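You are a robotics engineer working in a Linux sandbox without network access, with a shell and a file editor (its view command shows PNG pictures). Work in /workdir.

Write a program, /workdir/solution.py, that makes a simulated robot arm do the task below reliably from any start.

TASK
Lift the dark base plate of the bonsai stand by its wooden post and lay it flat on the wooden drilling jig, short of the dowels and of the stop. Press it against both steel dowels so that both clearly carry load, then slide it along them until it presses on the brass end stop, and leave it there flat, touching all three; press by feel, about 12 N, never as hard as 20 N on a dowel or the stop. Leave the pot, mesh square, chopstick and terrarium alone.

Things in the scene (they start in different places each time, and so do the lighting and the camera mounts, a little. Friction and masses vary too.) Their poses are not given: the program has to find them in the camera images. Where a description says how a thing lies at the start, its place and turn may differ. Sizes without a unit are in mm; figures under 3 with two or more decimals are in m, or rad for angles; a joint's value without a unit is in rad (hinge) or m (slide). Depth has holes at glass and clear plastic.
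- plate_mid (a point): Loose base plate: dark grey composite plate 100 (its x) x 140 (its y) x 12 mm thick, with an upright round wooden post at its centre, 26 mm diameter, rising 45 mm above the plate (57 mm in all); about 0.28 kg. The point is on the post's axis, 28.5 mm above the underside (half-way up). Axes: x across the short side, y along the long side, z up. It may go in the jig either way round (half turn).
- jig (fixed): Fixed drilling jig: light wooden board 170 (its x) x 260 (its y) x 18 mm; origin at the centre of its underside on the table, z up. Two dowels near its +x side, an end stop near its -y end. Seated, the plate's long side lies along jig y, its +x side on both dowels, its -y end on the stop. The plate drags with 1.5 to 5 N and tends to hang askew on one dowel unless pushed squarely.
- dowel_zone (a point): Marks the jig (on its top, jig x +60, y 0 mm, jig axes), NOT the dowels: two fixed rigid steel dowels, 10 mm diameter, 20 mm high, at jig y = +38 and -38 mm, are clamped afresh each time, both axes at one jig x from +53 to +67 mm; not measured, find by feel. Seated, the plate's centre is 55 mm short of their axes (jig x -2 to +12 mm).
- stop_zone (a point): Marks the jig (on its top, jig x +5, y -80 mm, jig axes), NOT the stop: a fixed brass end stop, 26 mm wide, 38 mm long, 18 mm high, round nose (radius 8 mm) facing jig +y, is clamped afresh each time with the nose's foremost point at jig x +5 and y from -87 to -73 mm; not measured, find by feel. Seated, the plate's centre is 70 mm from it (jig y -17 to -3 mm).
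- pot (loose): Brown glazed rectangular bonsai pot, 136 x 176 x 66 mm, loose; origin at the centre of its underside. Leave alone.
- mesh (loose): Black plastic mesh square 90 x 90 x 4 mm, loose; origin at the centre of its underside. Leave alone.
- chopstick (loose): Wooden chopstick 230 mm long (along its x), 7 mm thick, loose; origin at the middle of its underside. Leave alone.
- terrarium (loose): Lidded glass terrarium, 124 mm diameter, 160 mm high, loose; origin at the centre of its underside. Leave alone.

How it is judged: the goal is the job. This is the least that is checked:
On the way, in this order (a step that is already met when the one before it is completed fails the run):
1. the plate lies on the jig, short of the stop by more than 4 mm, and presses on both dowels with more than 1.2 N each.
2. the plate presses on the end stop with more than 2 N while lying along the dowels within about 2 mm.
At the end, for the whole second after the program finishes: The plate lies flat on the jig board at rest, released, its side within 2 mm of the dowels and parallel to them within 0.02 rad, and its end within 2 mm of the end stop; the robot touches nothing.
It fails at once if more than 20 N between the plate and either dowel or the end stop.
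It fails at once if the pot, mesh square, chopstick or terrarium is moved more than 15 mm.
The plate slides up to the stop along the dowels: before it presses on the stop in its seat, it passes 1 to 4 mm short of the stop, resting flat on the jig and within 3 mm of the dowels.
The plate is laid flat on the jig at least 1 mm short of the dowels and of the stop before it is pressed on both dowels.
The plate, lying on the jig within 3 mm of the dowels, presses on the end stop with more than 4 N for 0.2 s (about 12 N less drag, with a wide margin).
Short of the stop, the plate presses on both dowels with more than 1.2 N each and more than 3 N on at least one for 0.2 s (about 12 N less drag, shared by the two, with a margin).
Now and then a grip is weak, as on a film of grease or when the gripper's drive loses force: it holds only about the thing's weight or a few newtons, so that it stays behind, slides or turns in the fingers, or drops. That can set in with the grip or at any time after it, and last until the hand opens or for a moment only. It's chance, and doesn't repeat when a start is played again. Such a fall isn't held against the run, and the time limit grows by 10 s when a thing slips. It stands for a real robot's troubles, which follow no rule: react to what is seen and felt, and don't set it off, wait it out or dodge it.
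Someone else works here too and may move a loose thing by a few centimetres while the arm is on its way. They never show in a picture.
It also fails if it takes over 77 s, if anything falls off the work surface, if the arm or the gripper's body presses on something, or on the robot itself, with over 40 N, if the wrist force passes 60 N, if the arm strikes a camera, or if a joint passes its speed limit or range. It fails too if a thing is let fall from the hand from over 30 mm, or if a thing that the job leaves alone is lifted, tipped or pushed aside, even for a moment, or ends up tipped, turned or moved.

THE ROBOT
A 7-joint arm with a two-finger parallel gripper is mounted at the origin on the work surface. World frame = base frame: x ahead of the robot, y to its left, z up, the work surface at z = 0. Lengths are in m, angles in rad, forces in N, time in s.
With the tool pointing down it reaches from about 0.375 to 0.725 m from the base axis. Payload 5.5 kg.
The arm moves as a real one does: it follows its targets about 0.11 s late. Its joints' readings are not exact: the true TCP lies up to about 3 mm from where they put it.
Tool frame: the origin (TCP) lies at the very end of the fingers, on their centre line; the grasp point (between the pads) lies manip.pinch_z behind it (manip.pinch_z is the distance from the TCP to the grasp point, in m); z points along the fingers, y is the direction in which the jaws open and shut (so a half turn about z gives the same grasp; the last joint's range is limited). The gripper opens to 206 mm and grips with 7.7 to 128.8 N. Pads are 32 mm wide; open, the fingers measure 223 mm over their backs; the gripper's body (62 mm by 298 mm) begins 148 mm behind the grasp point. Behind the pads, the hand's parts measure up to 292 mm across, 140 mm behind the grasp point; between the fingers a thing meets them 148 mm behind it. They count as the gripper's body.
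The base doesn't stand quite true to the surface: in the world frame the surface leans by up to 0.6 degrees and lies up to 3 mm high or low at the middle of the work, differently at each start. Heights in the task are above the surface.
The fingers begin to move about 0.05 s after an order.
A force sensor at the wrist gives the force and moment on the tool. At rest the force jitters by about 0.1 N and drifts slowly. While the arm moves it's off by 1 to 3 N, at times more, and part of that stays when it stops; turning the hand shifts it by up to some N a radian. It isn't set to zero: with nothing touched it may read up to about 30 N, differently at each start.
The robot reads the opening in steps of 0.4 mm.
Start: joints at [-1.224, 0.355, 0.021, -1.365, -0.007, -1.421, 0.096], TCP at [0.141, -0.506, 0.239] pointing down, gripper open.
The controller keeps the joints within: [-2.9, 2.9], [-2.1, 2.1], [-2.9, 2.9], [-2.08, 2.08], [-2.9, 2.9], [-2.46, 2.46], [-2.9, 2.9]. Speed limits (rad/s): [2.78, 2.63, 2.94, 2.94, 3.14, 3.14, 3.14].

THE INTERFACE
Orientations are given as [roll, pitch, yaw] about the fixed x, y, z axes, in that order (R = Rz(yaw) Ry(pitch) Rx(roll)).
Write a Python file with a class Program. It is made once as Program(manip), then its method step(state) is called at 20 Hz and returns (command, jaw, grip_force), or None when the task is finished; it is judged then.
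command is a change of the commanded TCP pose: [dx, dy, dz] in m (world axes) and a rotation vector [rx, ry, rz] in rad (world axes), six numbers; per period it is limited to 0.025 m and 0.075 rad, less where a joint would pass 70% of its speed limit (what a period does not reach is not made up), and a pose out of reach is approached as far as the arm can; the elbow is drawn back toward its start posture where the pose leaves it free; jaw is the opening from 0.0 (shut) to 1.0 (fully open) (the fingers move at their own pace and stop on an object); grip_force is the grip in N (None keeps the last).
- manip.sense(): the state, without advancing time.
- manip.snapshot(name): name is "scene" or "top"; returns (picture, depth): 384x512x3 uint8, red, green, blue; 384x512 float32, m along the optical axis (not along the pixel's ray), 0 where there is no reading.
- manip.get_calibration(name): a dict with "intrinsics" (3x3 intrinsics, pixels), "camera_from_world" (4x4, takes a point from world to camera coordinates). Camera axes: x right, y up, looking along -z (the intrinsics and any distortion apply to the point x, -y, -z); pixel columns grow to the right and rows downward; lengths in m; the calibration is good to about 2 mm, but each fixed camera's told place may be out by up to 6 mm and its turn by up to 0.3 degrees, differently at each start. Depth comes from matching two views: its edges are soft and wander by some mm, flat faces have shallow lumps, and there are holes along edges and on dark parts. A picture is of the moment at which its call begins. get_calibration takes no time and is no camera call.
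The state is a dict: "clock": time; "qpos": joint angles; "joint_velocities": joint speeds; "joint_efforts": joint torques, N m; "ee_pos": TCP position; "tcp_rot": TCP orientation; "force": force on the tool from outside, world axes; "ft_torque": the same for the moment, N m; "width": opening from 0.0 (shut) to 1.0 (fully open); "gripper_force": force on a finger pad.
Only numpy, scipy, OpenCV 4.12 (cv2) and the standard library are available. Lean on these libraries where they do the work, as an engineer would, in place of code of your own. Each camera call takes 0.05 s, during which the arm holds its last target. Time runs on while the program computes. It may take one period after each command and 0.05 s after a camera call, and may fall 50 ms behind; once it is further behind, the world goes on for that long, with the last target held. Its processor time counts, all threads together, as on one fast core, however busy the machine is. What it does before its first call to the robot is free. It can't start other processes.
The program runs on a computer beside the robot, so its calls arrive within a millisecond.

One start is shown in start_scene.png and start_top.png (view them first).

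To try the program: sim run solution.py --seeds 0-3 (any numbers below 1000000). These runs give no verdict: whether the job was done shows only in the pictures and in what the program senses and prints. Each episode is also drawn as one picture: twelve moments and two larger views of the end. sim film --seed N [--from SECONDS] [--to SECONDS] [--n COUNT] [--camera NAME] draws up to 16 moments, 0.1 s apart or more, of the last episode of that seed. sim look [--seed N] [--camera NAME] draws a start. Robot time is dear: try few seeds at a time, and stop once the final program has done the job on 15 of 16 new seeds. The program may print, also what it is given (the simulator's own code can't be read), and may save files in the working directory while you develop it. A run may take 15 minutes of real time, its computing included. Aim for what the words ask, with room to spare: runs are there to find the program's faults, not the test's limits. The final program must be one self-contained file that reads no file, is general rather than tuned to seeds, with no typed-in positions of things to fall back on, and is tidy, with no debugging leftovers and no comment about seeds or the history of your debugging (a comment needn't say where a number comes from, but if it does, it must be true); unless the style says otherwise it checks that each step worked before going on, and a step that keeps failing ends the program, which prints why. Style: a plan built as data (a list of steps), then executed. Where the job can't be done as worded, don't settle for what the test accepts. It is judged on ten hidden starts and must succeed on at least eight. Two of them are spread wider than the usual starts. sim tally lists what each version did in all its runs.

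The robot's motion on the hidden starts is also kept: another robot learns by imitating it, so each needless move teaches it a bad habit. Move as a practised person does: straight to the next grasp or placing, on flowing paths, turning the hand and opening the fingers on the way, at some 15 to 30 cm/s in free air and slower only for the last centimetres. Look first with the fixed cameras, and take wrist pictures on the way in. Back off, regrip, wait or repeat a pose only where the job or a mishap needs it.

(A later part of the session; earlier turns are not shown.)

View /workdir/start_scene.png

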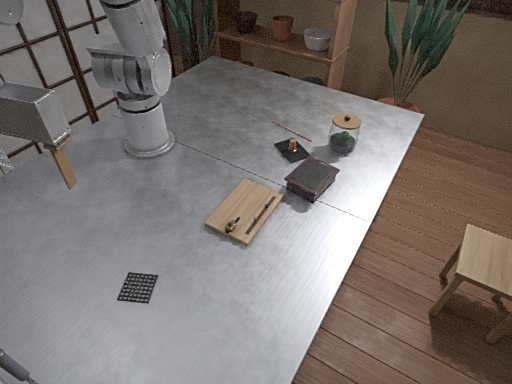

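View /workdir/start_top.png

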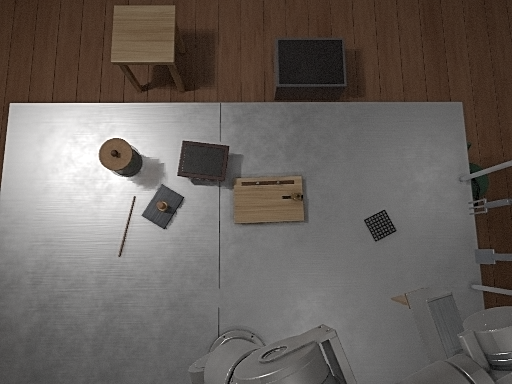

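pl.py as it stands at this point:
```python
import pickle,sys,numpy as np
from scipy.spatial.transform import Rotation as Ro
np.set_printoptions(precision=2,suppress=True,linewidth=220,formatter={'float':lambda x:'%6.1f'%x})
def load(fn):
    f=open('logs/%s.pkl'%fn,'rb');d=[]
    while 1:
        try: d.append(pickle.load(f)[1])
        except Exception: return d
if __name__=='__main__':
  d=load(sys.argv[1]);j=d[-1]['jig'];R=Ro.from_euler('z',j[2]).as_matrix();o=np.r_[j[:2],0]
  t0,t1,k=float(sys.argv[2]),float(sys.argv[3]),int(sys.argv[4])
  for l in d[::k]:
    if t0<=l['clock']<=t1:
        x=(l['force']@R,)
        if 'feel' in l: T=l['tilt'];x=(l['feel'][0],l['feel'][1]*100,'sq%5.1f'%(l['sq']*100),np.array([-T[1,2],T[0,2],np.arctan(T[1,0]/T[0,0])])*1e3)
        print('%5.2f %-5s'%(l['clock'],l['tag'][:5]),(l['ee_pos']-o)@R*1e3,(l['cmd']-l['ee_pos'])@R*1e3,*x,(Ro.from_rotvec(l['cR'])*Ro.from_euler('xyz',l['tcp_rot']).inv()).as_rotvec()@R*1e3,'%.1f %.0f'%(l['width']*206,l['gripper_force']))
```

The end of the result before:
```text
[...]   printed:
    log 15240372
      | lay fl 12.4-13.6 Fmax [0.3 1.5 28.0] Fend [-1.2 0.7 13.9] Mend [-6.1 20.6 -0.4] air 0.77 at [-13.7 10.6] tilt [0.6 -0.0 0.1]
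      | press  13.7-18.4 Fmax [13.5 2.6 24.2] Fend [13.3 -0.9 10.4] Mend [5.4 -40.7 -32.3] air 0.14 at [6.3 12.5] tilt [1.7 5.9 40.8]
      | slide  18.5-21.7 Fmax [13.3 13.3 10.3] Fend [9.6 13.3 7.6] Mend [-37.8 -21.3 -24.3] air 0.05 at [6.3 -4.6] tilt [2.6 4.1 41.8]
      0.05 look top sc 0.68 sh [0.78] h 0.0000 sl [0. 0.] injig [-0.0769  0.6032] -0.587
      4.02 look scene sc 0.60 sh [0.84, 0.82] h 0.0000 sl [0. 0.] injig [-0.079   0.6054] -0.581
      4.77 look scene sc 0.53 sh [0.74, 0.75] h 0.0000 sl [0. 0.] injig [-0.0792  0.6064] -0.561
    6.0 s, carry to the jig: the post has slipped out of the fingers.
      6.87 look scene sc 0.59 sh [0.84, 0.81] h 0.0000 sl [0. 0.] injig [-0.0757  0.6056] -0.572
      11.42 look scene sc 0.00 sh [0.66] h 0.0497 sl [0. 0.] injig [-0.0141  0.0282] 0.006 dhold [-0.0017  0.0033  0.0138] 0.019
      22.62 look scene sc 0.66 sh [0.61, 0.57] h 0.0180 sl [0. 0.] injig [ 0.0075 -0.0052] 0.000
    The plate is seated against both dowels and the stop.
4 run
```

```bash
cd /workdir; python3 pl.py 15235466 4.3 8.6 2;python3 pl.py 15235466 8.6 19.5 4
```

```bash
cd /workdir; python3 pl.py 15240372 5.0 9.6 2;python3 pl.py 15240372 9.6 19 4
```

```text
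 4.34 reach [-203.7  370.3   33.1] [  -2.1    0.9   -4.5] [ -11.3   -5.9   -5.1] [   1.7    4.4   -0.8] 86.1 0
 4.44 reach [-204.6  370.9   30.8] [  -1.2    0.4   -4.3] [ -11.4   -5.6   -4.4] [   0.6    3.1   -1.0] 86.1 0
 4.54 grip  [-205.1  370.8   28.5] [  -0.7    0.4   -2.2] [ -11.4   -5.2   -4.8] [   0.3    2.3   -0.6] 86.1 0
 4.64 grip  [-206.5  369.6   26.5] [   0.7    1.6   -0.1] [ -11.2   -6.0   -4.9] [   2.2   -0.1   -0.2] 80.4 0
 4.74 grip  [-208.0  368.6   25.5] [   2.2    2.6    0.9] [ -11.6   -5.9   -4.6] [   3.8   -2.4   -0.3] 58.2 0
 4.84 grip  [-207.6  369.3   25.8] [   1.8    1.9    0.5] [ -11.6   -5.7   -4.2] [   2.8   -1.6   -0.4] 32.9 0
 4.94 carry [-206.2  370.5   26.5] [   0.4    0.7    1.2] [   0.0    0.7    0.3] [ -14.1   -3.7   -0.1] sq -5.1 [  -0.0    0.0 1189.7] [   0.9    0.4   -0.3] 25.6 25
 5.04 carry [-205.5  371.1   26.9] [  -0.3    0.1    5.7] [  -0.4    0.2   -0.8] [  -6.6   -8.6    0.4] sq 13.5 [   1.1   -1.1 1189.5] [  -0.3    1.5   -0.1] 25.6 25
 5.14 carry [-205.0  371.8   28.4] [  -0.8   -0.6   15.1] [   0.7    1.4   -1.3] [ -28.0    3.6    0.0] sq-32.6 [   2.2   -1.4 1189.5] [  -1.3    1.9   -0.1] 25.6 25
 5.24 carry [-207.6  369.8   34.1] [   2.0    1.2   23.4] [  -0.4   -0.0   -3.0] [  -4.5   -3.5    0.2] sq 13.9 [  -2.8    5.6 1189.5] [   3.7   -5.2   -0.3] 25.6 25
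 5.34 carry [-207.2  370.0   47.8] [   3.5   -2.7   20.2] [  -1.3   -0.4   -0.5] [  11.0  -31.1   -0.2] sq 48.1 [  -2.5    4.9 1189.4] [   3.4   -4.5   -4.0] 25.6 25
 5.44 carry [-204.0  370.6   62.8] [   5.3  -12.6   14.5] [  -0.5    1.0    0.7] [ -16.8  -20.4    0.5] sq 13.7 [   1.8   -1.1 1189.4] [  -1.1    1.5  -15.0] 25.6 25
 5.54 carry [-201.5  366.8   74.2] [  11.1  -24.4   10.9] [  -1.2    2.4   -0.2] [ -41.4  -25.0    1.8] sq 35.1 [   3.2   -2.9 1187.5] [  -2.6    3.2  -38.8] 25.6 25
 5.64 carry [-196.1  354.1   82.3] [  17.0  -33.1    8.5] [  -1.5    3.1    0.5] [ -65.4  -28.3    1.6] sq 40.0 [   2.1   -1.3 1169.8] [  -1.7    1.5  -70.2] 25.6 25
 5.74 carry [-185.7  333.4   88.7] [  19.7  -36.8    5.5] [  -0.1    1.2    1.1] [ -19.8    8.8    2.6] sq -1.0 [   0.9   -0.5 1127.5] [  -0.8    0.5 -101.6] 25.6 25
 5.84 carry [-171.8  308.1   94.2] [  19.0  -36.2    1.6] [  -1.4    0.0   -0.0] [  -1.8  -41.3    3.3] sq 47.7 [   1.1   -2.3 1062.6] [  -1.1    2.3 -126.4] 25.6 25
 5.94 carry [-157.1  282.5   99.3] [  17.4  -35.3   -3.0] [  -0.7   -0.4    0.3] [   7.2  -20.4    4.5] sq 25.6 [   2.4   -6.9  977.4] [  -2.3    6.8 -142.9] 25.6 25
 6.04 carry [-143.5  257.4  101.0] [  17.0  -34.9   -4.7] [  -0.9    0.2   -0.0] [  -9.2  -22.7    4.1] sq 25.6 [   2.5   -8.2  880.5] [  -2.4    8.1 -155.9] 25.6 25
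 6.14 carry [-130.8  232.5  100.9] [  17.5  -34.7   -4.6] [  -1.4    0.8   -1.2] [ -24.7  -37.2    5.5] sq 34.6 [   1.8   -7.4  774.6] [  -1.9    7.1 -164.4] 25.6 25
 6.24 carry [-118.1  207.6  100.5] [  17.9  -34.6   -4.2] [  -2.8    0.7   -0.0] [ -21.8  -75.5    6.7] sq 60.3 [   1.1   -6.5  662.6] [  -1.4    6.1 -167.2] 25.6 25
 6.34 carry [-105.0  182.8  100.5] [  18.0  -34.5   -4.2] [  -3.3    1.1   -0.7] [ -31.7  -93.4    7.2] sq 62.9 [   0.5   -6.3  548.3] [  -0.9    5.8 -164.4] 25.6 25
 6.44 carry [ -91.9  158.1  100.6] [  18.1  -34.4   -4.4] [  -2.9    1.4   -0.9] [ -41.7  -79.9    8.8] sq 47.9 [   0.1   -6.4  435.5] [  -0.5    5.9 -155.9] 25.6 25
 6.54 carry [ -78.7  133.2  100.7] [  18.1  -34.3   -5.1] [  -2.4    2.3   -0.2] [ -68.6  -60.8    9.5] sq 29.8 [  -0.4   -6.4  328.1] [  -0.0    5.9 -141.8] 25.6 25
 6.64 carry [ -65.5  108.4  100.5] [  18.0  -34.1   -6.5] [  -3.3    1.9    0.3] [ -57.5  -89.8   11.3] sq 37.8 [  -1.0   -6.6  229.9] [   0.5    6.1 -122.1] 25.6 25
 6.74 carry [ -52.3   83.6   99.6] [  17.2  -32.6   -8.6] [  -4.2    2.9    0.1] [ -84.1 -117.8   12.1] sq 33.2 [  -1.5   -6.8  144.8] [   1.2    6.4  -94.2] 25.6 25
 6.84 carry [ -39.2   58.6   97.6] [  14.0  -26.1  -10.9] [  -2.8    2.6   -0.1] [ -78.8  -81.2   11.0] sq 14.9 [  -2.5   -7.4   76.7] [   2.3    7.1  -57.6] 25.6 25
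 6.94 carry [ -27.9   34.7   94.5] [   9.6  -15.1  -13.5] [  -2.8    1.6    1.2] [ -72.3  -80.0   11.3] sq 13.0 [  -4.1   -8.6   27.4] [   4.0    8.4  -22.3] 25.6 25
 7.09 carry [ -17.2   14.1   86.4] [   2.6   -1.5  -12.4] [  -2.2   -0.2   -0.3] [ -27.1  -77.0   12.6] sq 16.8 [  -2.0   -7.9   -4.5] [   2.0    7.9    5.2] 25.6 25
 7.19 carry [ -17.2   11.8   79.9] [   3.4   -0.7  -13.4] [  -3.1    2.2    1.0] [ -66.7  -91.3   13.7] sq  6.5 [  -0.6   -0.3   -4.9] [   0.7    0.3    4.9] 25.6 25
 7.29 carry [ -15.0   11.5   72.9] [   1.2   -0.4  -12.1] [  -2.9    2.7    0.3] [ -79.2  -82.0   13.5] sq  3.6 [   0.3    1.1   -2.1] [  -0.2   -1.1    2.1] 25.6 25
 7.39 carry [ -12.1   11.8   65.9] [  -1.7   -0.7   -9.2] [  -2.6    2.6   -0.2] [ -74.1  -85.1   13.9] sq  3.9 [  -0.2   -2.6    1.4] [   0.2    2.6   -1.4] 25.6 25
 7.49 carry [ -14.0   12.2   59.6] [   0.2   -1.1   -5.8] [  -4.3    2.9   -0.5] [ -80.8 -115.5   13.8] sq  4.6 [  -0.5    0.8    2.3] [   0.4   -0.8   -2.3] 25.6 25
 7.59 carry [ -14.8   12.1   55.6] [   1.0   -1.0   -3.7] [  -4.4    2.7   -0.4] [ -75.8 -118.8   12.9] sq  4.8 [  -0.7    2.0    2.0] [   0.6   -2.0   -2.0] 25.6 25
 7.69 carry [ -14.0   11.6   53.5] [   0.2   -0.5   -3.0] [  -3.6    2.8   -0.0] [ -80.9 -100.6   13.3] sq  3.4 [  -0.9    0.6    1.4] [   0.8   -0.6   -1.4] 25.6 25
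 7.79 carry [ -13.3   11.1   52.0] [  -0.5    0.0   -2.4] [  -3.1    3.0   -0.1] [ -87.1  -87.5   12.8] sq  1.2 [  -1.0   -0.7    0.6] [   1.0    0.7   -0.6] 25.6 25
 7.89 carry [ -13.4   10.8   50.8] [  -0.4    0.3   -2.1] [  -3.3    3.0    0.4] [ -87.0  -91.3   13.6] sq  2.0 [  -1.0   -0.4    0.2] [   1.0    0.4   -0.2] 25.6 25
 7.99 lay f [ -13.3   10.7   50.3] [  -0.1    0.1    1.3] [ -12.1    7.4   56.4] [ -35.4  -19.8   -5.0] sq-29.3 [  -1.3    0.0    0.0] [   0.2   -0.2    0.1] 25.6 25
 8.09 press [ -13.0   10.3   50.2] [  -0.4    0.7    2.2] [ -12.4    8.0   53.6] [ -33.8  -41.6   -2.0] sq-29.3 [  -2.5    0.1    0.2] [   1.4   -0.4   -2.3] 25.6 25
 8.19 press [ -12.4   10.1   50.3] [  -0.4    1.0    2.8] [  -7.1    2.6   33.3] [  -6.6    1.6    1.8] sq -4.1 [  -3.1   -0.3   -0.6] [   2.1    0.1   -2.3] 25.3 40
 8.29 press [ -12.0   10.0   50.3] [  -0.2    1.2    3.6] [  -6.4    2.2   31.4] [  -6.8    0.9    4.7] sq -0.2 [  -3.4   -0.5   -2.2] [   2.3    0.3   -0.6] 25.3 40
 8.39 press [ -12.0   10.0   50.3] [   0.6    1.2    4.3] [  -2.8    1.3   28.2] [ -12.3   -0.4    5.5] sq  1.8 [  -3.5    0.4   -2.5] [   2.4   -0.6   -0.3] 25.3 40
 8.49 press [ -12.1   10.0   50.3] [   1.3    1.2    5.0] [  -1.4   -0.1   20.0] [  -8.4   -6.2    6.3] sq  8.3 [  -3.4    1.4   -2.5] [   2.4   -1.7   -0.1] 25.3 40
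 8.59 press [ -12.0   10.1   50.4] [   2.0    1.1    5.0] [  -0.4   -1.0    4.8] [   7.1   -6.0    2.0] sq  7.6 [  -3.1    2.7   -2.7] [   2.0   -2.9    0.8] 25.3 40
 8.69 press [ -12.0   10.7   50.6] [   2.8    0.5    4.6] [   0.2    0.1    0.1] [   0.1    5.0    0.0] sq -0.6 [  -2.0    4.1   -2.3] [   0.9   -4.4    0.5] 25.3 40
 8.89 press [  -9.5   11.0   52.7] [   1.8    0.2    1.9] [   0.1    0.1    0.4] [  -3.0   -0.8    0.2] sq -0.5 [  -1.8    2.4   -1.8] [   0.8   -2.6   -0.1] 25.3 40
 9.09 press [  -7.1   10.8   54.4] [   0.9    0.4   -0.3] [   0.1   -0.2    0.2] [   6.6    1.4    0.3] sq  1.4 [  -2.1   -0.2   -1.9] [   1.0   -0.1    0.0] 25.3 40
 9.29 press [  -5.3   10.8   55.2] [   0.5    0.4   -1.5] [  -0.0   -0.2    0.1] [   5.6   -0.8   -0.1] sq  0.9 [  -2.1   -1.6   -1.9] [   1.0    1.4    0.0] 25.3 40
 9.49 press [  -3.2   10.8   56.0] [  -0.0    0.4   -2.9] [   0.0   -0.0    0.3] [   0.1   -0.2   -0.0] sq  0.1 [  -2.2   -3.6   -1.9] [   1.2    3.4    0.1] 25.3 40
 9.69 press [  -1.6   10.7   55.7] [  -0.1    0.4   -3.1] [   0.3   -0.2    0.4] [   6.1   10.2    0.8] sq  1.5 [  -2.3   -3.8   -1.9] [   1.2    3.6    0.0] 25.3 40
 9.89 press [  -1.0   10.8   53.3] [   0.8    0.4   -1.2] [  -0.2   -0.4    0.2] [  11.9   -5.2    0.2] sq  2.4 [  -2.1   -0.8   -1.9] [   1.0    0.5    0.1] 25.3 40
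10.09 press [   0.4   10.8   52.4] [   0.9    0.4   -0.8] [  -0.1   -0.2    0.1] [   4.7   -4.3    1.2] sq  2.1 [  -2.1   -0.3   -1.9] [   1.0    0.1    0.1] 25.3 40
10.29 press [   1.9   10.8   51.9] [   0.8    0.4   -0.9] [  -0.4   -0.2    0.2] [   6.1  -12.0    1.0] sq  2.4 [  -2.1   -0.4   -1.9] [   1.0    0.1    0.0] 25.3 40
10.49 press [   3.3   10.8   51.3] [   0.9    0.4   -0.8] [  -0.2   -0.4    0.3] [  12.5   -4.8   -0.0] sq  2.3 [  -2.1   -0.2   -1.9] [   1.0   -0.0    0.0] 25.3 40
10.69 press [   4.8   10.8   50.8] [   0.9    0.4   -0.8] [  -0.2   -0.2    0.1] [   6.4   -6.3   -0.0] sq  1.1 [  -2.1   -0.3   -1.9] [   1.0    0.0    0.0] 25.3 40
10.89 press [   6.3   10.8   50.3] [   0.9    0.4   -0.7] [  -0.7    0.1    2.1] [   2.7    0.9    0.6] sq  0.9 [  -2.1   -0.2   -1.9] [   1.0   -0.0    0.1] 25.3 40
11.09 press [   7.9   10.6   50.3] [   0.8    0.5   -0.7] [  -1.3   -0.0    6.2] [   4.5   13.8    0.1] sq  1.6 [  -2.3   -0.4   -2.0] [   1.2    0.2    0.1] 25.3 40
11.29 press [   9.3   10.6   50.3] [   0.8    0.5   -0.7] [  -5.2    0.5   11.0] [  -3.0   -4.1   -1.6] sq  1.5 [  -2.3   -0.2   -2.0] [   1.2   -0.0    0.2] 25.3 40
11.49 press [   9.3   10.6   50.2] [   1.5    0.5   -0.3] [  -8.7    0.9   13.0] [  -1.0  -23.2   -3.0] sq  1.7 [  -2.2    2.2   -2.2] [   1.1   -2.4    0.3] 25.3 40
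11.69 press [   9.3   10.6   50.3] [   1.9    0.5   -0.2] [  -9.4    0.7   10.5] [   0.5  -32.7   -2.8] sq  3.6 [  -2.2    3.2   -2.2] [   1.1   -3.4    0.4] 25.3 40
11.89 press [   9.3   10.6   50.3] [   2.1    0.5   -0.1] [ -10.5    0.9   11.1] [  -1.9  -33.2   -4.1] sq  2.4 [  -2.1    3.8   -2.2] [   1.1   -4.1    0.4] 25.3 40
12.09 press [   9.3   10.6   50.3] [   2.3    0.5    0.0] [ -11.4    1.1   12.4] [  -3.4  -39.1   -4.2] sq  2.1 [  -2.1    4.4   -2.2] [   1.1   -4.6    0.5] 25.3 40
12.29 press [   9.3   10.6   50.3] [   2.4    0.5    0.4] [ -11.6    1.2   13.5] [  -3.0  -39.5   -3.1] sq  2.9 [  -2.1    4.8   -2.1] [   1.1   -5.1    0.5] 25.3 40
12.49 press [   9.3   10.6   50.3] [   2.5    0.5    0.8] [ -11.3    1.1   13.0] [  -4.4  -43.7   -3.7] sq  2.6 [  -2.1    5.3   -2.1] [   1.0   -5.5    0.4] 25.3 40
12.69 press [   9.4   10.6   50.3] [   2.6    0.5    1.1] [ -11.0    1.0   12.2] [  -4.0  -40.1   -3.8] sq  2.8 [  -2.1    5.7   -2.1] [   1.0   -6.0    0.4] 25.3 40
12.89 press [   9.4   10.6   50.3] [   2.7    0.5    1.3] [ -11.1    1.1   12.0] [  -9.2  -40.4   -4.1] sq  1.8 [  -2.0    6.1   -2.1] [   1.0   -6.4    0.5] 25.3 40
13.09 press [   9.4   10.6   50.3] [   2.9    0.5    1.5] [ -11.4    0.9   12.4] [  -1.1  -47.1   -3.0] sq  4.6 [  -2.0    6.4   -2.1] [   1.0   -6.9    0.6] 25.3 40
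13.29 press [   9.4   10.6   50.3] [   3.0    0.5    1.9] [ -12.1    1.3   14.0] [  -8.0  -50.5   -3.8] sq  2.4 [  -2.0    6.7   -2.0] [   1.0   -7.6    0.5] 25.3 40
13.49 press [   9.3   10.6   50.3] [   3.0    0.5    2.7] [ -11.6    1.3   15.4] [  -7.0  -54.2   -3.4] sq  2.3 [  -2.0    7.0   -2.0] [   0.9   -8.1    0.5] 25.3 40
13.69 press [   9.4   10.6   50.3] [   3.2    0.5    3.2] [ -10.3    0.8   12.4] [  -9.1  -44.4   -4.3] sq  2.3 [  -1.9    7.3   -1.9] [   0.9   -8.9    0.4] 25.3 40
13.89 press [   9.3   10.6   50.3] [   3.4    0.5    3.6] [ -10.6    1.0   14.0] [  -9.3  -49.5   -4.0] sq  2.0 [  -1.9    7.5   -2.0] [   0.8   -9.5    0.5] 25.3 40
14.09 press [   9.4   10.6   50.4] [   3.6    0.5    4.0] [ -10.3    0.6   12.2] [  -5.7  -40.9   -3.1] sq  4.6 [  -1.8    7.7   -1.9] [   0.8  -10.1    0.5] 25.3 40
14.29 press [   9.4   10.7   50.4] [   3.9    0.5    4.2] [ -10.2    0.4   11.3] [  -2.1  -42.4   -4.3] sq  4.5 [  -1.8    8.0   -1.9] [   0.8  -10.7    0.5] 25.3 40
14.49 press [   9.4   10.7   50.4] [   4.0    0.5    4.3] [ -11.5    0.6   11.9] [  -4.8  -49.4   -4.5] sq  4.5 [  -1.7    8.1   -1.9] [   0.7  -11.4    0.6] 25.3 40
14.69 press [   9.4   10.7   50.4] [   4.0    0.5    4.7] [ -12.8    1.0   13.7] [  -7.7  -47.6   -4.6] sq  3.7 [  -1.7    8.3   -1.8] [   0.6  -11.7    0.7] 25.3 40
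14.89 press [   9.5   10.7   50.5] [   4.0    0.5    4.9] [ -10.6    0.3    8.7] [  -1.5  -27.1   -5.5] sq  4.2 [  -1.7    8.2   -1.8] [   0.6  -11.7    0.7] 25.3 40
15.09 press [   9.6   10.7   50.6] [   4.2    0.5    4.8] [ -10.4   -0.3    7.3] [   8.7  -17.7   -7.3] sq  5.0 [  -1.6    8.1   -1.7] [   0.5  -11.7    0.8] 25.3 40
15.29 let g [   9.6   10.7   50.6] [   0.0    0.0    0.0] [ -25.3   -3.0   -0.2] [   0.0   -0.0    0.0] 25.3 40
15.49 reach [  10.4   10.4   50.9] [  -1.2    0.0   -0.9] [ -15.1   -2.9   -4.2] [   0.9    0.9   -0.2] 50.5 0
15.74 reach [   9.7   10.1   49.5] [  -3.5   -1.6   -4.1] [ -14.9   -3.2   -3.5] [   2.8   -7.0   -2.1] 55.9 0
15.94 grip  [   3.1    9.2   42.1] [   2.1   -1.3    1.9] [ -15.9   -2.8   -5.4] [   0.9   -8.2   -3.3] 55.9 0
16.14 grip  [   3.6    7.4   43.4] [   1.7    0.5    0.6] [ -15.3   -3.1   -4.4] [   1.6   -3.7   -0.6] 41.3 0
16.34 grip  [   4.1    7.7   43.5] [   1.2    0.2    0.5] [ -15.0   -3.4   -4.9] [   1.1   -2.5   -0.4] 32.9 0
16.54 grip  [   4.8    7.7   44.0] [   0.5    0.2    0.0] [ -15.2   -3.1   -7.8] [   1.0   -1.3   -0.3] 25.6 25
16.74 press [   5.6    7.6   44.4] [   1.2    0.2   -0.9] [  -0.3    0.4   -1.3] [  -9.1   -2.5   -0.0] sq -1.6 [  -0.0   -1.2   -4.0] [   1.0    0.1   -0.2] 25.3 40
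16.94 press [   9.2    6.7   46.5] [  -1.3    1.1   -3.5] [  -6.8    0.8   -0.1] [   0.9    3.1    6.6] sq  7.0 [  -0.2   -7.3   -5.4] [   1.2    6.2    1.4] 25.3 40
17.14 press [   9.3    6.4   46.0] [  -0.9    1.5   -3.4] [  -8.9    0.6    0.7] [  -0.5   -3.6    7.5] sq  9.9 [  -0.1   -6.5   -6.0] [   1.1    5.4    2.9] 25.3 40
17.34 press [   9.3    6.1   45.4] [  -0.6    1.7   -3.4] [ -10.1    0.9    0.9] [  -0.6   -1.6    9.7] sq 11.1 [   0.0   -6.0   -6.4] [   1.0    4.9    4.8] 25.3 40
17.54 press [   9.3    6.0   45.0] [  -0.3    1.9   -3.4] [  -9.9    1.1    0.9] [  -3.4    4.6   10.6] sq 10.9 [   0.1   -5.6   -6.8] [   0.9    4.5    6.5] 25.3 40
17.74 press [   9.3    5.8   44.6] [  -0.0    2.1   -3.4] [  -9.7    1.1    0.7] [  -3.5   13.6    8.7] sq  8.8 [   0.2   -5.2   -6.3] [   0.9    4.1    7.1] 25.3 40
17.94 press [   9.3    5.6   44.1] [   0.2    2.3   -3.4] [ -10.2    1.3    1.1] [  -7.6    6.8    7.2] sq  6.3 [   0.2   -4.7   -6.0] [   0.8    3.7    7.4] 25.3 40
18.14 press [   9.4    5.6   43.9] [   0.2    2.2   -3.3] [ -13.8    0.7    7.4] [  -0.8    6.8    4.3] sq  8.5 [   0.5   -4.5   -5.5] [   0.5    3.4    8.5] 25.3 40
18.34 press [   9.4    5.6   43.9] [  -0.1    2.2   -3.2] [ -15.4    0.4   10.5] [   1.5   10.0   -0.2] sq  6.3 [   0.7   -4.5   -4.3] [   0.3    3.4    8.3] 25.3 40
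18.54 slide [   9.4    5.6   43.9] [  -0.7    1.5   -3.2] [ -15.4    0.8   10.5] [  -4.5    7.5   -1.4] sq  2.9 [   0.7   -4.5   -3.7] [   0.3    3.4    7.8] 25.3 40
18.74 slide [   9.4    5.1   43.9] [  -1.2    0.5   -3.1] [ -12.6    5.0    9.5] [ -11.4   11.5   -2.9] sq-21.7 [   0.8   -4.6   -2.6] [   0.2    3.5    6.7] 25.3 40
18.94 slide [   9.3    3.6   43.9] [  -1.1    0.6   -3.2] [  -5.1    1.9    4.6] [   3.5   26.5   -4.0] sq-11.7 [   0.8   -4.7   -2.6] [   0.3    3.7    6.7] 25.3 40
19.14 slide [   9.4    2.5   43.8] [  -1.1    0.2   -2.9] [ -10.7    3.6   14.9] [  -4.2   15.9   -8.9] sq-24.3 [   0.8   -4.8   -1.0] [   0.2    3.7    5.1] 25.3 40
19.34 slide [   9.4    2.2   43.8] [  -2.0   -0.5   -1.4] [ -16.0    9.8   28.2] [ -16.2    5.7  -11.7] sq-57.4 [   1.5   -4.9    0.6] [  -0.5    3.7    3.5] 25.3 40
```

```text
 5.02 reach [ -76.6  602.9   31.2] [  -0.2    0.2   -3.0] [   2.7   20.5   12.9] [  -1.3    1.1   -0.4] 86.1 0
 5.12 grip  [ -77.4  601.7   28.7] [   0.7    1.4   -0.4] [   2.7   20.1   12.5] [   0.6   -0.4   -0.3] 86.1 0
 5.22 grip  [ -78.6  600.4   27.2] [   1.8    2.7    1.1] [   2.6   19.6   12.1] [   3.0   -2.4   -0.5] 70.0 0
 5.32 grip  [ -78.1  601.2   27.6] [   1.3    1.9    0.6] [   3.3   19.9   12.6] [   1.7   -1.5   -0.5] 45.5 0
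 5.42 grip  [ -77.0  602.5   28.5] [   0.3    0.6   -0.3] [   4.5   19.5    9.2] [  -0.4    0.2   -0.3] 25.6 25
 5.52 carry [ -76.8  602.7   28.7] [   0.0    0.4    2.3] [  -0.1    0.3   -0.5] [ -12.6   -0.6    1.0] sq  4.3 [   0.0    0.1 -587.3] [  -0.7    0.4   -0.1] 25.6 25
 5.62 carry [ -76.4  603.3   29.4] [  -0.4   -0.2    9.8] [  -0.6   -0.6    0.4] [   4.3  -11.2   -0.9] sq 37.7 [   1.4   -0.7 -587.3] [  -2.1    1.1   -0.0] 25.6 25
 5.72 carry [ -76.8  603.3   32.1] [   0.1   -0.2   20.6] [   0.4    0.3   -1.1] [  -3.9    3.1   -0.1] sq-25.1 [   0.7    1.5 -587.2] [  -1.3   -1.0   -0.2] 25.6 25
 5.82 carry [ -78.4  601.8   41.3] [   1.8   -0.3   22.8] [  -0.4   -0.6   -1.5] [  11.9  -10.5    1.1] sq 25.4 [  -3.4    5.8 -587.3] [   2.8   -5.4    0.1] 25.3 25
 5.92 carry [ -76.8  602.8   57.0] [   0.9   -8.6   16.4] [  -1.0    0.9    7.8] [ -24.4   -2.3    2.2] sq 55.3 [   0.1    2.0 -586.7] [  -0.7   -1.5    1.1] 22.6 16
 6.02 let g [ -74.8  601.7   70.8] [  -0.5  -12.2    4.4] [   0.5    1.5    4.8] [ -37.1    7.5    0.6] sq-34.2 [   5.2   -3.7 -583.0] [  -5.9    4.2   -2.5] 2.7 0
 6.12 let g [ -73.9  597.4   78.6] [  -1.3   -9.2   -3.3] [   2.9   20.3   14.3] [  -8.2    7.6   -4.1] 0.4 0
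 6.22 let g [ -74.1  591.5   78.9] [  -1.1   -3.3   -3.6] [   2.5   19.9   11.9] [  -4.8    6.0   -2.3] 6.1 0
 6.32 let g [ -74.2  588.2   78.1] [  -1.0    0.1   -2.9] [   3.3   20.3   12.6] [  -2.7    3.8    0.4] 28.3 0
 6.42 find  [ -73.7  586.0   77.8] [  -1.5    2.2   -2.6] [   3.1   20.2   12.9] [  -1.9    2.8    3.0] 50.5 0
 6.52 find  [ -74.2  584.6   76.4] [  -1.0    3.6   -1.2] [   2.9   19.8   12.7] [  -0.0    0.7    3.9] 55.5 0
 6.62 find  [ -74.7  585.3   75.6] [  -0.5    2.9   -0.3] [   2.9   20.1   12.7] [   0.3   -0.2    2.9] 55.9 0
 6.72 find  [ -74.8  586.9   75.5] [  -0.4    1.4   -0.3] [   3.0   20.2   12.8] [  -0.6    0.2    1.4] 55.9 0
 6.82 find  [ -74.8  587.8   75.7] [  -0.3    0.5   -0.4] [   2.9   20.3   12.7] [  -1.1    0.7    0.4] 55.9 0
 6.97 reach [ -75.2  587.7   75.7] [  -0.0    0.6    2.4] [   3.1   20.1   12.4] [  -0.5    0.4    0.2] 55.9 0
 7.07 reach [ -75.7  587.3   76.4] [   0.5    0.9    9.1] [   3.1   20.4   12.2] [   0.5   -0.9    0.2] 72.0 0
 7.17 reach [ -76.8  586.5   79.1] [   1.7    3.2   10.2] [   2.6   19.6   11.2] [   3.3   -4.6    0.6] 84.2 0
 7.27 reach [ -76.0  587.4   84.6] [   0.9    9.5    4.6] [   2.9   18.8   13.2] [   2.8   -4.0    2.2] 85.7 0
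 7.37 reach [ -74.3  592.3   89.7] [  -0.8   10.2   -3.5] [   2.8   19.0   12.9] [  -0.9    0.7    2.1] 86.1 0
 7.47 reach [ -73.3  601.3   92.3] [  -1.8    3.8  -15.3] [   3.7   21.7   14.5] [  -6.7    5.2    3.0] 86.1 0
 7.57 reach [ -75.3  606.1   86.4] [   0.1   -0.8  -23.6] [   0.7   19.8   13.4] [  -4.9    1.7    2.3] 86.1 0
 7.67 reach [ -73.9  608.9   73.4] [  -1.4   -3.5  -22.1] [   4.3   21.4   13.9] [  -6.4    3.4    3.7] 86.1 0
 7.77 reach [ -75.2  605.2   57.2] [  -0.1    0.2  -13.9] [   3.0   19.8   11.8] [  -0.2   -0.0    3.5] 86.1 0
 7.87 reach [ -76.6  601.9   45.2] [   1.2    3.5   -7.7] [   2.6   19.2   11.6] [   5.1   -2.9    2.0] 86.1 0
 7.97 reach [ -75.6  602.8   39.2] [   0.2    2.7   -5.7] [   3.0   19.5   12.5] [   3.5   -0.9    0.8] 86.1 0
 8.07 reach [ -74.6  604.8   35.9] [  -0.8    0.7   -5.2] [   3.1   20.2   12.7] [  -0.3    1.3    0.6] 86.1 0
 8.17 reach [ -74.4  605.4   33.1] [  -1.0    0.1   -4.4] [   2.9   20.7   13.3] [  -1.4    2.0    0.3] 86.1 0
 8.27 grip  [ -74.9  605.2   30.6] [  -0.6    0.3   -2.3] [   3.0   20.6   12.7] [  -1.1    1.4    0.1] 86.1 0
 8.37 grip  [ -75.3  605.0   28.9] [  -0.2    0.5   -0.7] [   3.2   20.2   12.7] [  -0.6    0.7    0.1] 80.4 0
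 8.47 grip  [ -75.7  604.6   28.4] [   0.2    0.9   -0.2] [   3.2   20.2   12.9] [  -0.0   -0.0   -0.0] 58.2 0
 8.57 grip  [ -76.1  604.3   28.2] [   0.6    1.2    0.0] [   3.0   20.1   12.9] [   0.4   -0.5   -0.1] 32.9 0
 8.67 carry [ -76.3  604.1   28.1] [   0.8    1.4    1.5] [   0.6    1.9   12.8] [  -9.9    4.6   -0.8] sq-49.3 [   0.0   -0.0 -571.5] [   0.7   -0.6   -0.3] 25.6 25
 8.77 carry [ -76.4  604.1   28.2] [   0.9    1.4    6.2] [  -0.5   -0.3   -0.6] [   4.3  -11.4   -0.5] sq 29.1 [   0.2   -0.1 -571.4] [   0.5   -0.5   -0.4] 25.6 25
 8.87 carry [ -76.1  604.9   29.3] [   0.6    0.6   16.2] [   0.5    1.1   -1.2] [ -16.0    2.4    0.7] sq-36.1 [   1.5   -0.2 -571.5] [  -0.8   -0.4   -0.3] 25.6 25
 8.97 carry [ -77.7  603.4   34.6] [   2.2    2.0   24.3] [  -0.9    0.0   -3.4] [  -2.2  -17.8    2.1] sq 53.9 [  -3.4    5.1 -571.6] [   4.1   -5.6   -0.2] 25.6 25
 9.07 carry [ -76.7  603.4   48.4] [   1.7   -2.3   20.3] [  -0.3   -0.7   -0.9] [  17.9   -6.3    0.7] sq 22.3 [  -3.1    3.8 -572.1] [   3.8   -4.4    1.0] 25.6 25
 9.17 carry [ -74.5  605.4   64.2] [   0.6  -15.0   13.1] [   1.2    1.4    1.3] [ -31.1   21.7   -0.3] sq-82.8 [   3.4   -2.9 -568.6] [  -2.7    2.4    0.0] 25.6 25
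 9.27 carry [ -74.6  602.8   75.9] [   2.5  -30.3    8.6] [  -1.0    2.6   -0.2] [ -40.9  -15.7    1.4] sq 46.0 [   8.6   -5.4 -561.0] [  -7.9    4.9   -1.5] 25.6 25
 9.37 carry [ -72.6  588.9   84.1] [   3.0  -40.4    5.5] [   0.3    3.2    0.1] [ -55.7    3.5    1.4] sq-30.5 [   9.1   -6.3 -555.7] [  -8.5    5.6    5.0] 25.6 25
 9.47 carry [ -72.1  563.1   89.4] [   5.4  -42.3    3.3] [  -0.2    0.5   -0.7] [   1.1   -1.7    2.6] sq  9.6 [   2.2   -1.2 -548.6] [  -1.4    0.6   16.1] 25.6 25
 9.57 carry [ -70.4  534.3   93.3] [   6.6  -41.3    0.9] [  -0.6    0.2   -0.1] [  -0.3  -15.7    3.0] sq 31.4 [  -1.3    1.8 -535.0] [   2.2   -2.4   25.5] 25.6 25
 9.67 carry [ -67.4  505.6   95.7] [   6.5  -40.5   -1.1] [  -0.1    0.6    0.4] [ -18.0   -5.7    3.7] sq  5.3 [  -1.6    1.7 -515.8] [   2.4   -2.3   33.5] 25.6 25
 9.87 carry [ -61.6  449.6   96.8] [   6.5  -40.1   -2.2] [  -0.2    0.3   -0.2] [  -4.0  -10.6    8.1] sq 15.7 [  -1.4    2.3 -462.4] [   2.3   -2.9   44.3] 25.6 25
10.07 carry [ -56.1  394.1   96.6] [   6.7  -40.3   -1.9] [  -0.0   -0.7   -0.6] [  24.3   -7.5   13.3] sq 17.0 [  -1.3    3.2 -395.6] [   2.2   -3.8   50.5] 25.6 25
10.27 carry [ -50.2  338.6   96.7] [   6.7  -40.6   -2.0] [  -0.4   -0.4    1.1] [  16.1  -22.8   18.1] sq 34.4 [  -0.8    3.4 -321.3] [   1.6   -3.9   53.2] 25.6 25
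10.47 carry [ -44.5  283.2   96.6] [   6.7  -40.9   -2.0] [   1.5   -0.5   -0.7] [  20.7   31.6   22.4] sq-16.5 [  -0.4    3.8 -244.5] [   1.1   -4.2   52.2] 25.6 25
10.67 carry [ -38.7  227.7   96.7] [   6.7  -41.1   -2.1] [   1.1    0.3   -0.7] [  -0.7   12.1   27.9] sq  0.8 [   0.1    3.8 -170.4] [   0.6   -4.2   47.6] 25.6 25
10.87 carry [ -33.3  172.3   97.9] [   7.0  -41.4   -3.4] [  -1.1    0.7   -0.4] [ -12.7  -40.8   32.0] sq 46.5 [   0.9   -0.9 -103.9] [  -0.5    0.6   39.5] 25.6 25
11.07 carry [ -25.4  117.3   98.4] [   4.9  -42.0   -6.7] [   0.5    0.9   -0.8] [ -14.3    1.3   35.3] sq 24.5 [   2.0   -5.5  -51.5] [  -1.9    5.3   29.3] 25.6 25
11.27 carry [ -19.9   62.5   94.6] [   4.0  -31.6  -10.8] [   1.2    0.0    0.2] [  -4.0   19.4   36.7] sq 28.9 [   3.4   -6.1  -21.0] [  -3.3    6.0   17.6] 25.6 25
11.52 carry [ -18.7   17.2   82.6] [   2.3   -3.5   -5.8] [   0.3   -1.7   -1.3] [  28.6    2.2   37.2] sq 45.3 [   2.4    1.3    6.8] [  -2.4   -1.3    5.7] 25.6 25
11.72 carry [ -14.9   13.3   77.5] [  -2.1   -0.8   -9.3] [   1.4    1.2    0.5] [ -25.4   16.9   36.6] sq 28.8 [   1.2   -4.1    8.9] [  -1.2    4.2   -8.9] 25.6 25
11.92 carry [ -16.2   12.0   68.0] [  -0.8    0.6   -4.4] [   0.6    1.0   -0.9] [ -18.2    4.0   34.8] sq 29.2 [   0.8   -1.0    2.4] [  -0.8    1.0   -2.3] 25.6 25
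12.12 carry [ -17.4   10.6   63.4] [   0.4    2.0   -2.0] [   1.2    0.9   -0.1] [ -23.1   18.8   36.6] sq 30.9 [  -0.9    1.0    0.3] [   0.9   -1.0   -0.3] 25.6 25
12.32 carry [ -16.5   11.9   61.8] [  -0.5    0.7   -1.3] [   1.1    0.6   -0.6] [  -4.8   15.7   34.5] sq 30.3 [   0.3   -0.5   -0.3] [  -0.3    0.5    0.3] 25.6 25
12.52 lay f [ -16.8   12.1   60.7] [  -0.2    0.5   -1.2] [  -0.1   -0.1    0.2] [   2.8   -3.8   -0.2] sq  0.4 [   0.7   -0.1   -0.6] [  -0.7    0.1    0.7] 25.6 25
12.72 lay f [ -16.7   12.1   59.8] [  -0.3    0.4   -1.2] [   0.0    0.2    0.3] [  -8.7   -1.5    0.3] sq -1.0 [   0.9   -0.2   -0.3] [  -0.9    0.2    0.3] 25.6 25
12.92 lay f [ -16.8   12.2   58.8] [  -0.2    0.4   -1.1] [   0.1    0.1    0.5] [  -3.9    1.3   -0.4] sq -0.9 [   1.0    0.0   -0.2] [  -1.0   -0.0    0.2] 25.6 25
13.12 lay f [ -16.8   12.2   57.9] [  -0.2    0.4   -1.1] [  -0.2    0.2    0.4] [  -8.8   -7.9   -0.3] sq -1.3 [   1.0   -0.0   -0.1] [  -1.0    0.0    0.1] 25.6 25
13.32 lay f [ -16.8   12.2   57.0] [  -0.2    0.4   -1.1] [  -0.0   -0.1    0.9] [   2.3    0.5    0.1] sq  0.7 [   1.0   -0.0   -0.1] [  -1.0    0.0    0.1] 25.6 25
13.52 lay f [ -16.7   12.1   56.6] [  -0.3    0.4   -0.3] [   1.2    0.2    5.7] [  -1.6   21.2    0.1] sq -2.4 [   0.8   -0.3   -0.0] [  -0.8    2.5    0.0] 25.6 25
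13.72 press [ -16.7   12.1   56.6] [   0.4    0.5    1.1] [  -2.1    2.6   21.4] [ -11.8   17.2   -3.0] sq-14.0 [   0.4   -0.1    0.2] [  -0.4    2.2   -1.2] 25.3 40
13.92 press [ -16.4   12.1   56.6] [   1.6    0.5    1.1] [  -1.4    0.2    6.6] [  -3.7   12.5   -0.5] sq -0.1 [   0.5    1.0    0.4] [  -0.5    1.2   -1.5] 25.3 40
14.12 press [ -14.6   12.0   57.1] [   1.3    0.6    0.2] [  -0.1    0.1    0.4] [  -1.7   -1.6    0.4] sq -0.0 [   0.7    1.9   -0.5] [  -0.7    0.2   -0.6] 25.3 40
14.32 press [ -12.8   11.8   57.3] [   1.0    0.8   -0.5] [  -0.6    0.6    0.2] [ -19.9  -20.9   -0.3] sq -2.6 [   0.7    1.9   -1.5] [  -1.1   -1.2    0.3] 25.3 40
14.52 press [ -12.1   12.1   57.1] [   1.8    0.5   -0.8] [  -0.3    0.0    0.3] [   1.3  -11.7    0.2] sq  0.5 [   0.7    1.8   -1.1] [  -1.1   -2.9   -0.0] 25.3 40
14.72 press [ -11.3   12.4   56.6] [   2.5    0.2   -0.6] [  -3.2    0.7   11.1] [  -6.1   -8.5   -0.7] sq -0.7 [   1.2    1.7   -1.6] [  -1.6   -2.8    0.4] 25.3 40
14.92 press [  -8.5   11.9   56.5] [   1.2    0.7   -0.6] [  -2.1    0.4    7.2] [  -0.3   11.7   -0.7] sq -0.4 [   0.8   -0.9   -2.3] [  -1.2   -0.2    1.1] 25.3 40
15.12 press [  -6.2   11.6   56.5] [   0.4    1.0   -0.6] [  -1.7    0.5    8.1] [  -1.6   40.5   -0.3] sq -0.9 [   0.4   -2.9   -3.0] [  -0.8    3.1    1.8] 25.3 40
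15.32 press [  -4.3   11.4   56.5] [   0.1    1.2   -0.6] [  -2.0    0.3    6.9] [  -1.8   17.0    0.0] sq  0.3 [   0.6   -2.3   -4.6] [  -1.0    4.3    3.4] 25.3 40
15.52 press [  -3.1   11.7   56.5] [   0.3    0.9   -0.6] [  -2.1   -0.6    9.5] [   3.0   14.2   -1.3] sq  4.0 [   1.5   -0.3   -5.3] [  -1.9    2.3    4.3] 25.3 40
15.72 press [  -1.8   12.0   56.5] [   0.5    0.6   -0.6] [  -2.6   -0.3    9.8] [   2.1    9.2   -1.5] sq  2.5 [   2.2   -0.2   -5.4] [  -2.5    2.2    4.5] 25.3 40
15.92 press [  -0.3   12.0   56.5] [   0.5    0.6   -0.6] [  -2.6   -0.3    9.9] [  12.5    5.0   -2.1] sq  1.9 [   2.1   -0.1   -5.2] [  -2.5    2.1    4.3] 25.3 40
16.12 press [   1.2   12.0   56.5] [   0.5    0.6   -0.6] [  -2.5   -0.0    9.7] [   3.0    6.1   -2.1] sq  0.6 [   2.1   -0.2   -5.2] [  -2.5    2.1    4.3] 25.3 40
16.32 press [   2.4   12.0   56.4] [   0.8    0.6   -0.5] [  -4.8    0.1   11.7] [   0.5   -4.5   -1.1] sq  3.3 [   2.1    0.5   -5.2] [  -2.5    1.5    4.3] 25.3 40
16.52 press [   2.5   11.9   56.4] [   1.3    0.7   -0.1] [  -8.3   -0.2   11.7] [  -0.1  -17.0    5.0] sq 14.4 [   2.1    2.6   -5.1] [  -2.5   -0.7    5.2] 25.3 40
16.72 press [   2.6   11.9   56.4] [   1.7    0.7   -0.1] [  -9.5   -1.4   10.2] [   3.1  -32.5    5.7] sq 22.5 [   1.9    3.6   -4.3] [  -2.2   -1.6    8.8] 25.3 40
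16.92 press [   2.7   11.9   56.4] [   1.8    0.6   -0.1] [ -10.3   -3.1   10.0] [   8.2  -32.8    5.3] sq 31.3 [   1.4    4.2    0.6] [  -1.7   -2.3   12.0] 25.3 40
17.12 press [   3.0   12.3   56.4] [   1.7   -0.0   -0.1] [ -11.2   -4.0   10.8] [  15.3  -43.4    4.3] sq 36.4 [   1.0    4.5   10.7] [  -1.3   -3.1   11.9] 25.3 40
17.32 press [   3.2   12.6   56.4] [   1.4   -0.6    0.5] [ -13.2   -4.4   16.0] [  13.6  -46.7    3.2] sq 40.1 [   0.6    4.6   22.1] [  -1.0   -3.5   10.5] 25.3 40
17.52 press [   3.4   13.0   56.4] [   1.4   -1.5    1.4] [ -10.7   -5.0   13.4] [  14.0  -37.7   -9.1] sq 28.5 [   0.4    5.2   33.5] [  -0.8   -4.0    8.6] 25.3 40
17.72 press [   3.4   13.9   56.5] [   1.6   -2.7    1.3] [ -10.9   -3.2    9.3] [  11.0  -39.0  -33.1] sq -3.6 [   1.6    6.0   40.9] [  -2.1   -5.5    2.2] 25.3 40
17.92 press [   3.4   13.9   56.5] [   1.8   -2.7    1.3] [ -10.7   -1.8    9.2] [   9.8  -36.3  -35.3] sq-12.7 [   1.7    6.0   41.9] [  -2.2   -5.5   -0.7] 25.3 40
18.12 press [   3.4   13.9   56.5] [   1.8   -2.7    1.3] [ -13.4   -0.9   10.3] [   4.5  -39.9  -35.5] sq-14.3 [   1.7    5.9   41.8] [  -2.2   -5.9   -2.8] 25.3 40
18.32 press [   3.4   13.9   56.5] [   1.7   -2.7    1.3] [ -13.5   -1.1   10.3] [  10.6  -45.0  -32.1] sq -9.9 [   1.7    5.9   41.5] [  -2.2   -6.1   -4.4] 25.3 40
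18.52 slide [   3.4   13.9   56.5] [   1.5   -3.5    1.4] [ -13.3   -0.9   10.2] [   3.4  -43.0  -30.0] sq -8.8 [   1.7    5.9   40.5] [  -2.2   -6.1   -4.0] 25.3 40
18.72 slide [   3.4   13.9   56.5] [   1.1   -5.0    1.4] [ -13.1   -1.0   10.3] [   6.8  -37.7  -30.0] sq -8.3 [   1.7    5.9   40.5] [  -2.2   -6.1   -4.0] 25.3 40
18.92 slide [   3.4   13.2   56.6] [   1.0   -5.8    1.3] [ -10.3    3.5    6.1] [  -7.2  -36.9  -30.2] sq-35.4 [   1.7    5.7   41.5] [  -2.3   -5.9   -5.0] 25.3 40
```

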